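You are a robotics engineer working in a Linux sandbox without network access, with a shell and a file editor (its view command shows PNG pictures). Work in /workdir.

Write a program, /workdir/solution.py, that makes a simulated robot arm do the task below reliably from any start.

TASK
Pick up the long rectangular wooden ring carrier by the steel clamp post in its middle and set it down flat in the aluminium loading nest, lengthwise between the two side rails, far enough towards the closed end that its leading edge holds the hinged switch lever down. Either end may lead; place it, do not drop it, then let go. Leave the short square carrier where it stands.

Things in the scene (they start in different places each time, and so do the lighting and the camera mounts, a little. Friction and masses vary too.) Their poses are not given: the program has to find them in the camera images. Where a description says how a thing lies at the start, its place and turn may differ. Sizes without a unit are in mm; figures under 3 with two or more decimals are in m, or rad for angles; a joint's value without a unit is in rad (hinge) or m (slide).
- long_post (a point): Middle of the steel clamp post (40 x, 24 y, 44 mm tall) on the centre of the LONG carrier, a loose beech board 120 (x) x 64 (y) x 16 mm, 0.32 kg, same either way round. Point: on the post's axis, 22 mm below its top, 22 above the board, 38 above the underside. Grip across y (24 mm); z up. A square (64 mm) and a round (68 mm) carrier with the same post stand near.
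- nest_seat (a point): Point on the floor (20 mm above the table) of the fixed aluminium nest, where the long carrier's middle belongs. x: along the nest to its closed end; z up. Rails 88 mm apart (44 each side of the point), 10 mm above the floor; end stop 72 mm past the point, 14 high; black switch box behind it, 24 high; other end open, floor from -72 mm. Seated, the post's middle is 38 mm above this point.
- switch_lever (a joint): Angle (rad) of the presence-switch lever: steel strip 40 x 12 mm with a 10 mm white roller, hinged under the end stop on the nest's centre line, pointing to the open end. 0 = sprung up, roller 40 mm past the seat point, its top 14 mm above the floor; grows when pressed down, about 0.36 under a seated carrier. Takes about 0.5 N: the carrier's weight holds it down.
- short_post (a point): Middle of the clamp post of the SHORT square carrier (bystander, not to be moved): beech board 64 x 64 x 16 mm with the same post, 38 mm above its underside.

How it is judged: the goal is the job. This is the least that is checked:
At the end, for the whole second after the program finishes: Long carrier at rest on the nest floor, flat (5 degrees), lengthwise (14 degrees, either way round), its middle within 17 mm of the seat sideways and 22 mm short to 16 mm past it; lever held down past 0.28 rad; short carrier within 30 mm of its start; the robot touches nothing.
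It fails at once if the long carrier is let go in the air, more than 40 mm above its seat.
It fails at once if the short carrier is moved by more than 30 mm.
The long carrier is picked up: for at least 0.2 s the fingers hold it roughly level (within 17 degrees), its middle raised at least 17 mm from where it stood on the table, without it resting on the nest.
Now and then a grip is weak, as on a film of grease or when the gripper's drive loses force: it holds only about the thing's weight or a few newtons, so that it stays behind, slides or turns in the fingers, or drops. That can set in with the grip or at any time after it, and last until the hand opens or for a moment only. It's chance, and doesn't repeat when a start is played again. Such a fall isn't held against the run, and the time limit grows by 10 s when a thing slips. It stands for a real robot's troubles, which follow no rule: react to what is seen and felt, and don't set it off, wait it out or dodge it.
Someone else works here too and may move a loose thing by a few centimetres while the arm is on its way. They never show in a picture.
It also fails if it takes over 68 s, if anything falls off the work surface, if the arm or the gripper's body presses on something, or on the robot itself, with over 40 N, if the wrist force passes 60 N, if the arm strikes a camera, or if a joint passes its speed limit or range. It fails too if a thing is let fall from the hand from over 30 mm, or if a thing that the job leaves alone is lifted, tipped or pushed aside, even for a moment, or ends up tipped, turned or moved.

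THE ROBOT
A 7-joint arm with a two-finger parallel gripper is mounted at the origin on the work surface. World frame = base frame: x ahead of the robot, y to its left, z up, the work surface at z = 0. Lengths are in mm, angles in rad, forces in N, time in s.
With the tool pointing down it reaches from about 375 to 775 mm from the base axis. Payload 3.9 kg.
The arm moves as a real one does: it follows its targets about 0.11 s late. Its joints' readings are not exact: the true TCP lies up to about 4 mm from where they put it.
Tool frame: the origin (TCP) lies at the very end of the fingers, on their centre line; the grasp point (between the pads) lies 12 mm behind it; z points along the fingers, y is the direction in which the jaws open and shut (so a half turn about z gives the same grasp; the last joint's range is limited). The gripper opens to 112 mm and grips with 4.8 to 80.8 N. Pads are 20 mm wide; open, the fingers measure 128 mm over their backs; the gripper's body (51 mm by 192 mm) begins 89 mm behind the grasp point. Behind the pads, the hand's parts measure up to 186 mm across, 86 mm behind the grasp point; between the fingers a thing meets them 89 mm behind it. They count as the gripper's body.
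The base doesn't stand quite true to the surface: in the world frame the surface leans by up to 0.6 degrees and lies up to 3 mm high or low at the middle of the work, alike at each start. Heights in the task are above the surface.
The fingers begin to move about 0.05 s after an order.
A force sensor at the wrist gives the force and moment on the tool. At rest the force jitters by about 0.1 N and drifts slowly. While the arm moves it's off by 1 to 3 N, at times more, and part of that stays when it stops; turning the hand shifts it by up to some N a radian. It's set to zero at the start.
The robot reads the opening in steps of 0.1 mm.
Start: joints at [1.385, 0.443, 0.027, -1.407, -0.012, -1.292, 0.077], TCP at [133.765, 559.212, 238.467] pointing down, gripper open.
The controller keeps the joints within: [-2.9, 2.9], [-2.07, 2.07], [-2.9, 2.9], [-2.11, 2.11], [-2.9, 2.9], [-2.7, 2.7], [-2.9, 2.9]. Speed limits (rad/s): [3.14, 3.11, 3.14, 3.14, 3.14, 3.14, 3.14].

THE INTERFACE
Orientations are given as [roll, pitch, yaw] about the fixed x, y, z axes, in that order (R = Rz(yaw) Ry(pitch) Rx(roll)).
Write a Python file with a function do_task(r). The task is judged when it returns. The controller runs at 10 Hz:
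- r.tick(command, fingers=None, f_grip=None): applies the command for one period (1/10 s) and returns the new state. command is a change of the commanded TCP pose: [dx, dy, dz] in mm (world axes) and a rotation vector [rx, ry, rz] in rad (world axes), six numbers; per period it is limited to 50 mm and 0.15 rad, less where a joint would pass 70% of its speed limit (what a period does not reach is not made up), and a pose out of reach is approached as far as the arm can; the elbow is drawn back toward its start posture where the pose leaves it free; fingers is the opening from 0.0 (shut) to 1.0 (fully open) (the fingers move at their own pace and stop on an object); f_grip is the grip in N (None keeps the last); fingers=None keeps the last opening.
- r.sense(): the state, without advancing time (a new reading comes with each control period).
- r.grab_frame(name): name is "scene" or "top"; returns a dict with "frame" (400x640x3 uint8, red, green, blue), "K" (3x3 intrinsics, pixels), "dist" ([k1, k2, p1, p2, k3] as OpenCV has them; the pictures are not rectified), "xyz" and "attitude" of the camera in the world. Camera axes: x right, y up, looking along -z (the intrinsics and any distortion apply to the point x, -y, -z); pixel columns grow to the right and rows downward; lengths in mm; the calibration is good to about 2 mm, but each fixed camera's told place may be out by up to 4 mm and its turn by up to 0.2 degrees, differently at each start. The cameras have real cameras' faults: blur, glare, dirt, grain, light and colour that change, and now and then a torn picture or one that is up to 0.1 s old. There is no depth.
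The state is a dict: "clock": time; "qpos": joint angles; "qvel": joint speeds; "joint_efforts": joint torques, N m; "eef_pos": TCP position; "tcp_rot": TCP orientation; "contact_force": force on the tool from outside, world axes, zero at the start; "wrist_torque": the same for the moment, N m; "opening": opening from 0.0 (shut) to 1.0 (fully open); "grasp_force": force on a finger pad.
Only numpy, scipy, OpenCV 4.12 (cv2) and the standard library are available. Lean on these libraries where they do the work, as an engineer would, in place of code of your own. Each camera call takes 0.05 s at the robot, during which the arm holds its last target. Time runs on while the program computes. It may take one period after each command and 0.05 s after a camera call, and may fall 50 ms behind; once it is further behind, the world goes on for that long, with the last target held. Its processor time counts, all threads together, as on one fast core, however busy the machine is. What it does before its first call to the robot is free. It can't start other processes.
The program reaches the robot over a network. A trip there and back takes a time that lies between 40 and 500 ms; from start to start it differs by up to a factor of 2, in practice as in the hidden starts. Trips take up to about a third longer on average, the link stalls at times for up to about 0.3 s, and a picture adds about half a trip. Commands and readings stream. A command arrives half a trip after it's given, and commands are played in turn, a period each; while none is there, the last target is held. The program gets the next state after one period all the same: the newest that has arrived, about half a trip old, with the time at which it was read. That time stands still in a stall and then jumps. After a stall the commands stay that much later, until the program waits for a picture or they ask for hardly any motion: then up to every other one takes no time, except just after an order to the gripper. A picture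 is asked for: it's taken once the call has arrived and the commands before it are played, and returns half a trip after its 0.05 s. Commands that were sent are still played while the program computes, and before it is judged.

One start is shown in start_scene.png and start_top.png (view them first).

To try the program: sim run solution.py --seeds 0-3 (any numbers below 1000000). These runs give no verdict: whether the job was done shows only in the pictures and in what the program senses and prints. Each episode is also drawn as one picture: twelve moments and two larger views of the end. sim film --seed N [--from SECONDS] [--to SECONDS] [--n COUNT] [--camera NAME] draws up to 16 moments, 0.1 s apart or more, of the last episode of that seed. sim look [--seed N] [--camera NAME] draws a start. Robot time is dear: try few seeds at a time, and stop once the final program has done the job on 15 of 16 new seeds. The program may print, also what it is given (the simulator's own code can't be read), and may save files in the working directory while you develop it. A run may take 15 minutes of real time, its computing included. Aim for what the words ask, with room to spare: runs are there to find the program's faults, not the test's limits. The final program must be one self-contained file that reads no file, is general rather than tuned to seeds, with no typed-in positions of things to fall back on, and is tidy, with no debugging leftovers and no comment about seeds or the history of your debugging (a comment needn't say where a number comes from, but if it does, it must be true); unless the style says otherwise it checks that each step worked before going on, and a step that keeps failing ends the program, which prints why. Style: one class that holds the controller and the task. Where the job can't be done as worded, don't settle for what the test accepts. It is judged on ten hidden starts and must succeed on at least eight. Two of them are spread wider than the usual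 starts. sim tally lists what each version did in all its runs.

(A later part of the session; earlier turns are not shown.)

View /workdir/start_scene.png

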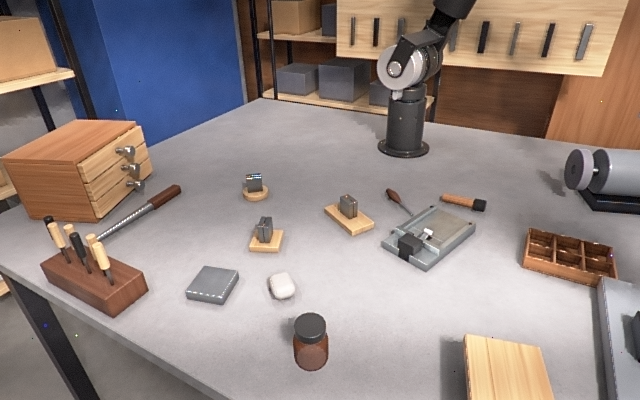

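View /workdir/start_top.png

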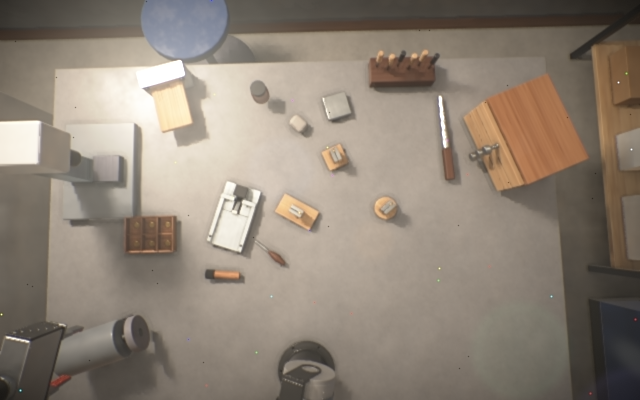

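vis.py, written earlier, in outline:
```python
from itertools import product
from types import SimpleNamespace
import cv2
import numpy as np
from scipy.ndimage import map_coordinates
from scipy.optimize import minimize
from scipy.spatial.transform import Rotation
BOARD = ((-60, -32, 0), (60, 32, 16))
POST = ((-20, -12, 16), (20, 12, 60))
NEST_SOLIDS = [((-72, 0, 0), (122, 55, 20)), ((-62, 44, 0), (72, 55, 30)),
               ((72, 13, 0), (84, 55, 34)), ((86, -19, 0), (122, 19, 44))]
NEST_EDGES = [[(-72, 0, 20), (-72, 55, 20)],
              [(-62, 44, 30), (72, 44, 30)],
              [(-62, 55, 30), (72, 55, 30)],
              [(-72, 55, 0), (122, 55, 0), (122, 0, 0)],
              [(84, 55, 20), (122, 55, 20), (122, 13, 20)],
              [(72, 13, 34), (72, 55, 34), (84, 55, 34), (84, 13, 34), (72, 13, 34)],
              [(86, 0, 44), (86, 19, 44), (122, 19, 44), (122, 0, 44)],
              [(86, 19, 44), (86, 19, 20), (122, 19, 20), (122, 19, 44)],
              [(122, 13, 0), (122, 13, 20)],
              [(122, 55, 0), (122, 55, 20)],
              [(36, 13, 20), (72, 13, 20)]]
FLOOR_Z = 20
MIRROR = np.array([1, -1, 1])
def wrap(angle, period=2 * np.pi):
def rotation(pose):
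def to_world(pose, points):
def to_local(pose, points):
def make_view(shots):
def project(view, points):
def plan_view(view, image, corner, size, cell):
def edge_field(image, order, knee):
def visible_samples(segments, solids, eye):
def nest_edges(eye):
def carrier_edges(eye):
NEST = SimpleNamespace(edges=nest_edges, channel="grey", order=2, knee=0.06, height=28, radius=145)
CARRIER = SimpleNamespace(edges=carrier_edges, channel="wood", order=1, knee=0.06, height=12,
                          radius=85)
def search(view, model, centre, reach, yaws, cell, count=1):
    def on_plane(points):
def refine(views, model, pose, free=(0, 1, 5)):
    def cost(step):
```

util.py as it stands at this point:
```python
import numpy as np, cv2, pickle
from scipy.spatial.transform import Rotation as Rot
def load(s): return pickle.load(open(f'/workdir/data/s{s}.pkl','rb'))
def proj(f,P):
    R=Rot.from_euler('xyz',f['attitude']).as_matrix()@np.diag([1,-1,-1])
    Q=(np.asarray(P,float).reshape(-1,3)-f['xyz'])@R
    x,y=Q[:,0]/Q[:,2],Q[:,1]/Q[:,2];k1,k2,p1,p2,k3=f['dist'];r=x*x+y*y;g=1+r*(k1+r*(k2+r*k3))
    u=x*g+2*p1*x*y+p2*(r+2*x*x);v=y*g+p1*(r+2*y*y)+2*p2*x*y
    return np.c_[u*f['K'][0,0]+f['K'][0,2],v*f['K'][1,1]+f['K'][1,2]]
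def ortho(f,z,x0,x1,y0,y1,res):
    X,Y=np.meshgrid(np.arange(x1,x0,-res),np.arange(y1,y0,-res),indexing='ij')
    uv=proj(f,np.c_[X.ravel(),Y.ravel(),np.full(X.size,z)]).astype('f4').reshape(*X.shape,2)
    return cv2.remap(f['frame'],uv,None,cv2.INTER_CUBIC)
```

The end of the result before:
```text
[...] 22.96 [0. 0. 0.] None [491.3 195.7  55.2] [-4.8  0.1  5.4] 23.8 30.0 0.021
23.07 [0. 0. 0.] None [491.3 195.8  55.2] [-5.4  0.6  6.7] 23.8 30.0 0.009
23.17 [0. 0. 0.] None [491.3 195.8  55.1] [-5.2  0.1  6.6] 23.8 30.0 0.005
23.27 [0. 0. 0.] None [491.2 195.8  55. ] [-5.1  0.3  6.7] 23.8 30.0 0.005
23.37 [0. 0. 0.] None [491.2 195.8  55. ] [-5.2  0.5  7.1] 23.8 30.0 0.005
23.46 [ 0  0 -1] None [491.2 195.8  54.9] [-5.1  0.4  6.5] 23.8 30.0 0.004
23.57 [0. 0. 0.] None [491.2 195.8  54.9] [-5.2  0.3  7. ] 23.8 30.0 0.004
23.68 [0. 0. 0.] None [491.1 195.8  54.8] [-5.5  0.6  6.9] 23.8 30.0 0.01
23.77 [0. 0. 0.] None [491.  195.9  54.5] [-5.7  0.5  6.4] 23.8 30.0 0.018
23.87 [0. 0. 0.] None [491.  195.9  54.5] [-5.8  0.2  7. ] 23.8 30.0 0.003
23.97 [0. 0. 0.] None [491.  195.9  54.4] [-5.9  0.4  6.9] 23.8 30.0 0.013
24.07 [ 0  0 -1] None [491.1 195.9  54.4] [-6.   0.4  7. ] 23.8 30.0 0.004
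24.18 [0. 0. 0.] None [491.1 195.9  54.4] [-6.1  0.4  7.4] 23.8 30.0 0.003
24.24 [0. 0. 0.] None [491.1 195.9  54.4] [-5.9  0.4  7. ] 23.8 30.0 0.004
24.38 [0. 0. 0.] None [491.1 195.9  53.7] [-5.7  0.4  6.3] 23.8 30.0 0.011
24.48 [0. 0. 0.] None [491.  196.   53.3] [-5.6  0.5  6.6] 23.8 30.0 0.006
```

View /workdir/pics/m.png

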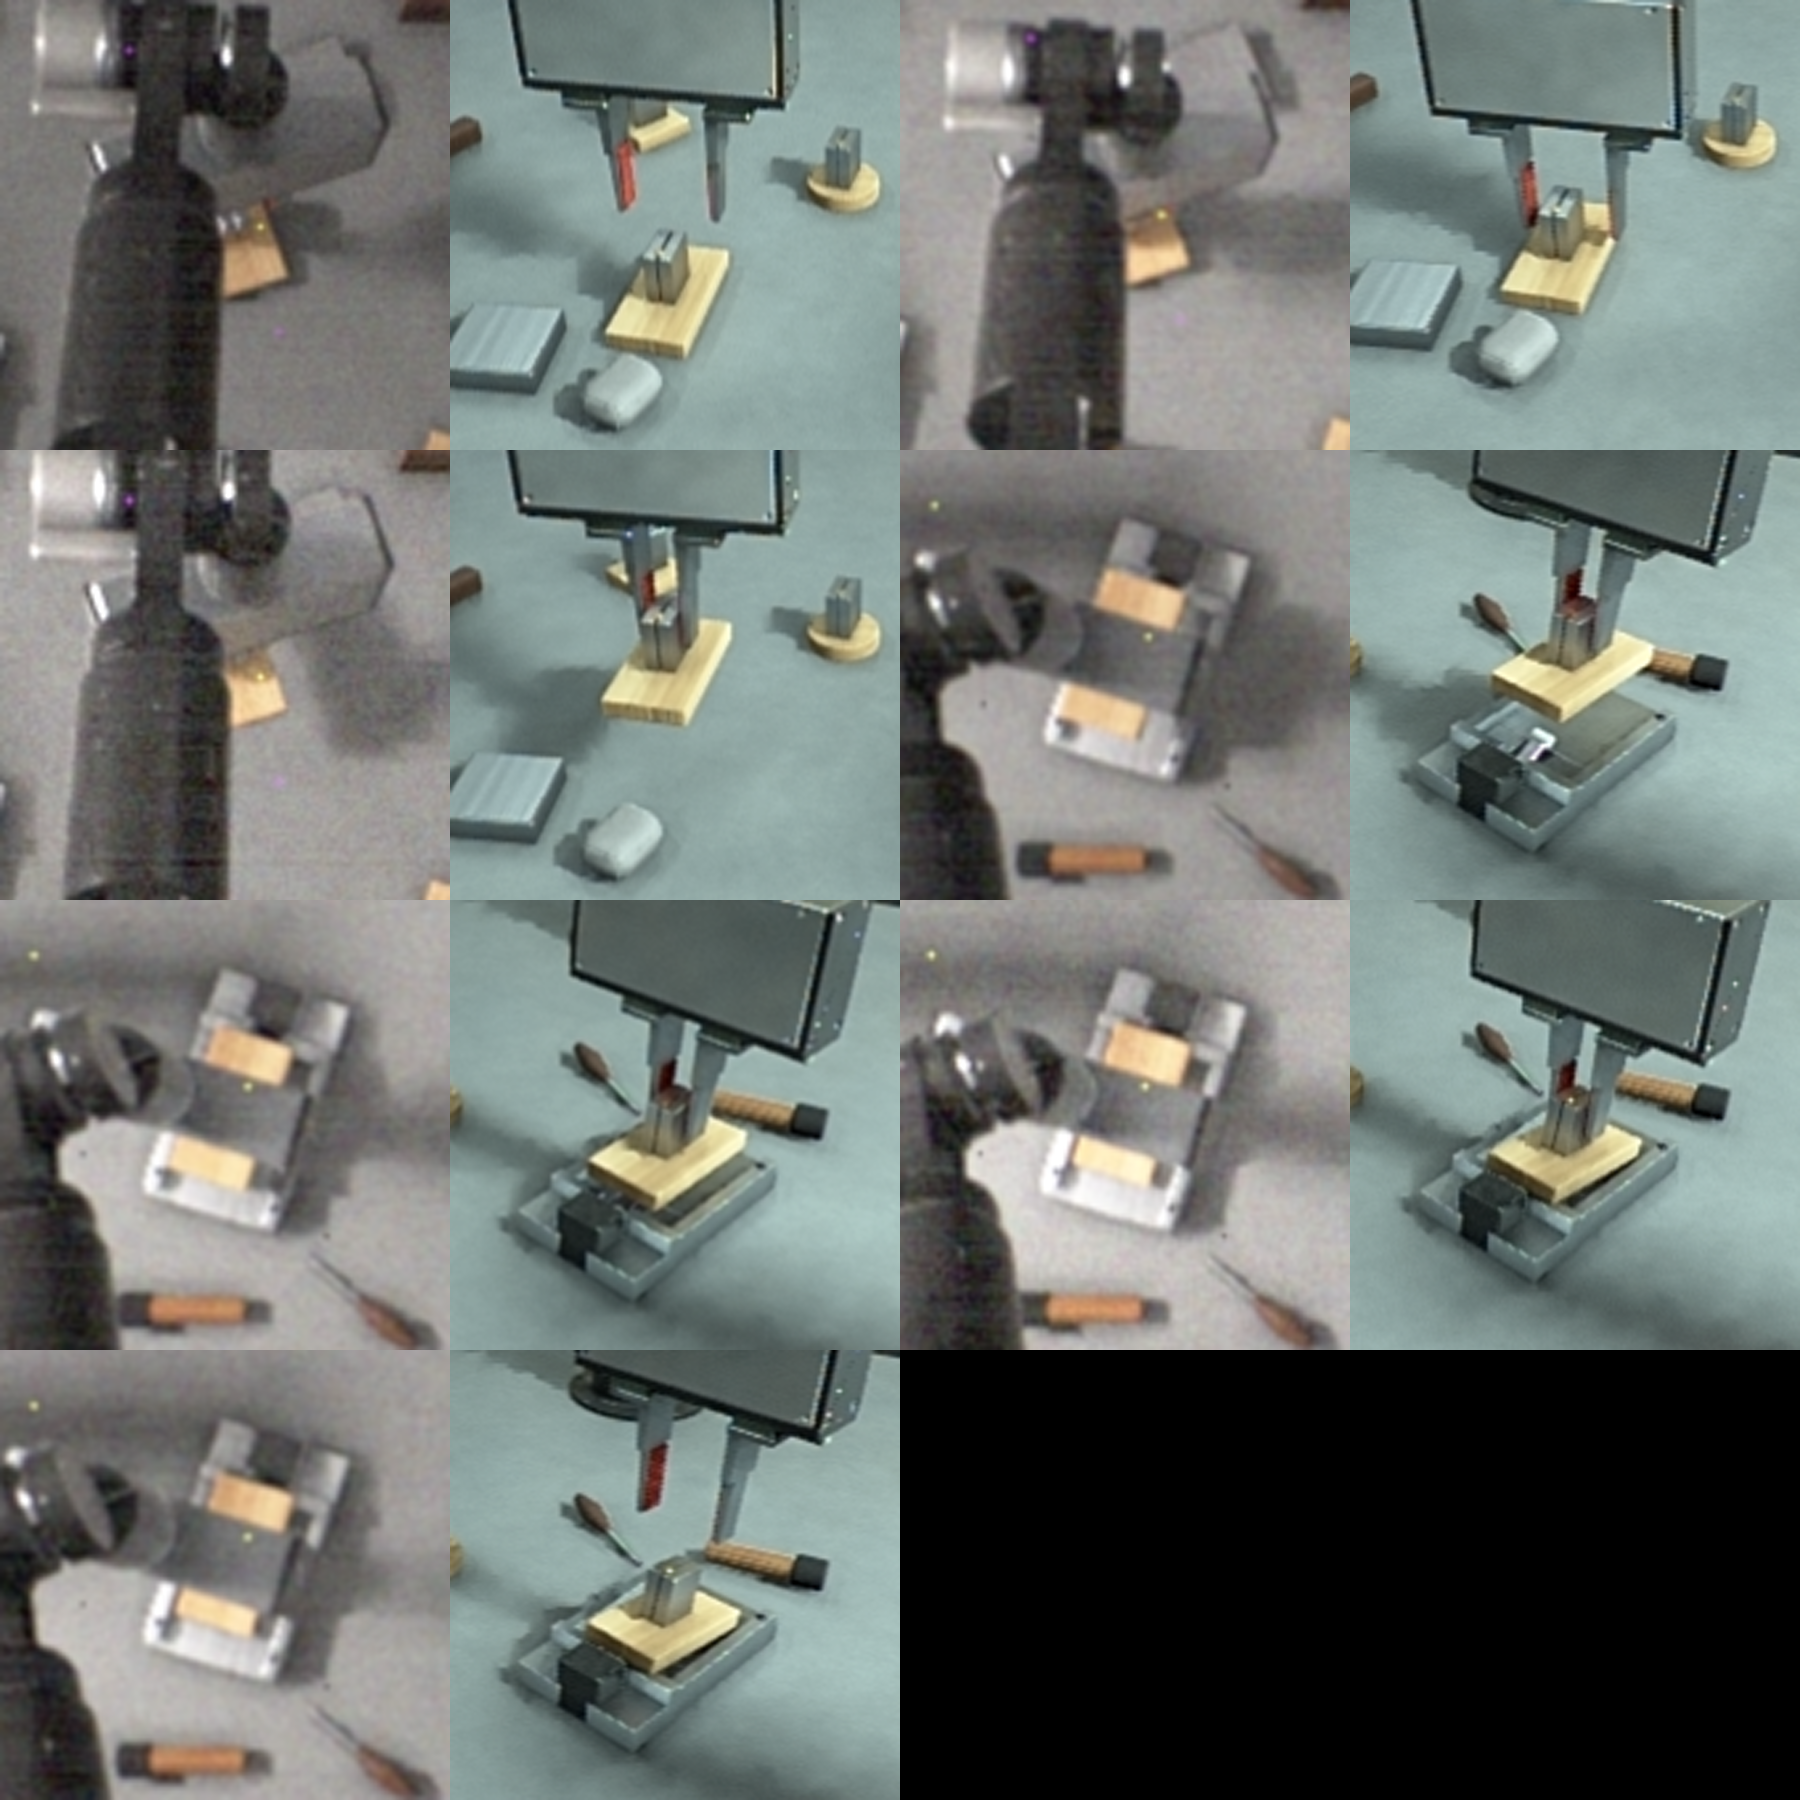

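```bash
cd /workdir; cat > t2.py <<'E'
from vis import *
import util,pickle
np.set_printoptions(precision=1,suppress=True,linewidth=200)
for s in range(16):
    d=util.load(s);o=[]
    for k in (0,1):
        a,b=[make_view([d['f'][k+j][1]]).grey for j in(0,2)]
        sh=[cv2.phaseCorrelate(a[r:r+50].astype('f8'),b[r:r+50].astype('f8'))[0] for r in range(0,400,50)]
        o.append(np.abs(sh).max(1))
    print(s,*o)
def tri(T,S,p,q,h):
    A=np.zeros((3,3));b=np.zeros(3)
    for v,x in((T,p),(S,q)):
        c=x[:3]+[0,0,h];d=c-v.eye;d/=np.linalg.norm(d);M=np.eye(3)-np.outer(d,d);A+=M;b+=M@c
    n=np.cross(p[:3]-T.eye,q[:3]-S.eye);n/=np.linalg.norm(n)
    return np.array([np.linalg.solve(A,b)[2]-h,n@(q-p)[:3]])
for s in range(16):
    d=util.load(s);T,S=[make_view([d['f'][k][1]]) for k in(0,1)];o=[]
    for model in(NEST,CARRIER):
        p,_=refine([T],model,search(T,model,np.array([550.,0,0]),420,np.arange(-1,1,.09) if model is NEST else np.arange(0,3.14,.09),4)[0])
        c=search(S,model,p[:3],25,[p[5]],2)[0]
        r=[refine([S],model,c+np.r_[dx,dy,0,0,0,0],(0,1)) for dx,dy in[(0,0),(5,0),(-5,0),(0,4),(0,-4)]]
        o+=[tri(T,S,p,r[0][0],20),tri(T,S,p,max(r,key=lambda x:x[1])[0],20)]
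        if model is CARRIER:
            q=r[0][0];S.eye+=(p-q)[:3];o.append((refine([T,S],model,p,range(6))[0]-p)*[1,1,1,57,57,57])
    print(s,*o)
E
python3 t2.py
```

```text
0 [0.  0.  0.  0.  0.  0.  0.1 0. ] [0. 0. 0. 0. 0. 0. 0. 0.]
1 [0.  0.  0.  0.  0.  0.  0.1 0. ] [0.1 0.  0.  0.  0.1 0.  0.1 0.2]
2 [0.1 0.1 0.1 0.1 0.  0.  0.1 0. ] [0. 0. 0. 0. 0. 0. 0. 0.]
3 [0.  0.  0.  0.  0.  0.  0.1 0. ] [0. 0. 0. 0. 0. 0. 0. 0.]
4 [0.  0.  0.  0.  0.  0.  0.1 0. ] [0. 0. 0. 0. 0. 0. 0. 0.]
5 [0.  0.  0.  0.  0.  0.  0.  0.1] [0.1 0.  0.  0.  0.  0.1 0.1 0. ]
6 [0.1 0.  0.1 0.  0.1 0.1 0.1 0. ] [0.  0.  0.  0.  0.  0.  0.  0.1]
7 [0.  0.  0.  0.  0.  0.  0.1 0.1] [0. 0. 0. 0. 0. 0. 0. 0.]
8 [0.1 0.  0.  0.  0.  0.  0.1 0.1] [0. 0. 0. 0. 0. 0. 0. 0.]
9 [0.2 0.1 0.1 0.  0.  0.  0.1 0.1] [0.  0.  0.1 0.  0.  0.  0.  0. ]
10 [0.  0.  0.  0.  0.  0.  0.  0.1] [0. 0. 0. 0. 0. 0. 0. 0.]
11 [0.  0.  0.1 0.2 0.  0.  0.2 0.1] [0.  0.  0.  0.  0.  0.  0.1 0. ]
12 [0.  0.  0.  0.  0.  0.1 0.  0. ] [0. 0. 0. 0. 0. 0. 0. 0.]
13 [0.  0.1 0.  0.1 0.  0.1 0.  0. ] [0. 0. 0. 0. 0. 0. 0. 0.]
14 [0.1 0.  0.  0.  0.  0.  0.1 0. ] [0.  0.1 0.  0.  0.1 0.1 0.1 0.1]
15 [0.  0.  0.  0.  0.  0.  0.1 0.1] [0.  0.1 0.1 0.  0.  0.  0.  0. ]
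0 [-7.3 -8. ] [-7.4 -8. ] [-3.6 -8.5] [-3.6 -8.5] [ 0.2 -0.2  0.6  2.2 -0.5  0.4]
1 [4.8 0.9] [4.8 0.9] [7.9 0.1] [8.  0.1] [ 0.1  0.1  0.1 -1.3 -0.5 -0.4]
2 [-0.4  3.8] [-0.1  3.8] [1.3 7.6] [1.2 7.7] [ 0.5  0.4 -0.2 -0.8 -2.  -0.7]
3 [-3.7  0.8] [-3.6  0.8] [1.3 6.5] [1.4 6.5] [-0.3  0.4  0.3  1.   1.2  0.2]
4 [-1.  1.] [-1.  1.] [ 1.6 -2.9] [ 1.7 -2.9] [ 0.2  0.2  0.7 -0.8  0.5 -0.4]
5 [-1.8 -1.4] [-1.8 -1.3] [-0.1 -3.6] [-0.1 -3.6] [ 0.1  0.2  0.4  0.8 -0.3 -0.1]
6 [-6.6 -0. ] [-6.6 -0.1] [0.3 0. ] [ 0.3 -0. ] [ 0.7 -0.5 -0.8 -0.2  2.4 -0. ]
7 [-3.9  2.2] [-3.9  2.2] [3.6 4.5] [3.6 4.7] [ 0.3 -0.1  0.5  0.8  0.7 -0.1]
8 [-8.3 -2.8] [-8.3 -2.8] [0.8 4.1] [0.8 4.2] [ 0.5 -0.3  0.9  0.5  1.4 -0.2]
9 [0.1 1.5] [0.1 1.4] [-0.2  6.3] [-0.1  6.2] [ 0.3  1.1  0.1  2.9 -1.4 -0.1]
10 [-5.3  2.9] [-5.3  2.9] [-0.5  4.8] [-0.4  4.8] [ 0.1  0.2 -0.  -0.2 -0.2 -0.2]
11 [-2.1 -1.5] [-2.1 -1.4] [-1.2 -5.2] [-1.2 -5.2] [ 0.1 -0.  -0.   0.6  1.1 -0.4]
12 [-3.9 -0.8] [-3.9 -0.7] [-2.8 -0.5] [-2.8 -0.5] [ 1.1  0.2 -0.1 -2.9 -1.2 -0.4]
13 [1.5 1. ] [1.5 1. ] [4.8 1.3] [4.8 1.2] [ 0.   0.5 -0.3  2.8 -1.  -0. ]
14 [-4.2 -2.5] [-4.2 -2.5] [-0.2  0.6] [-0.3  0.7] [ 0.3 -0.1 -0.3 -1.6  0.4  0.2]
15 [-2.5 -2.9] [-2.5 -2.9] [-0.1 -0.5] [-0.1 -0.6] [ 0.5  0.2  0.2 -1.1 -1.  -0.2]
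```

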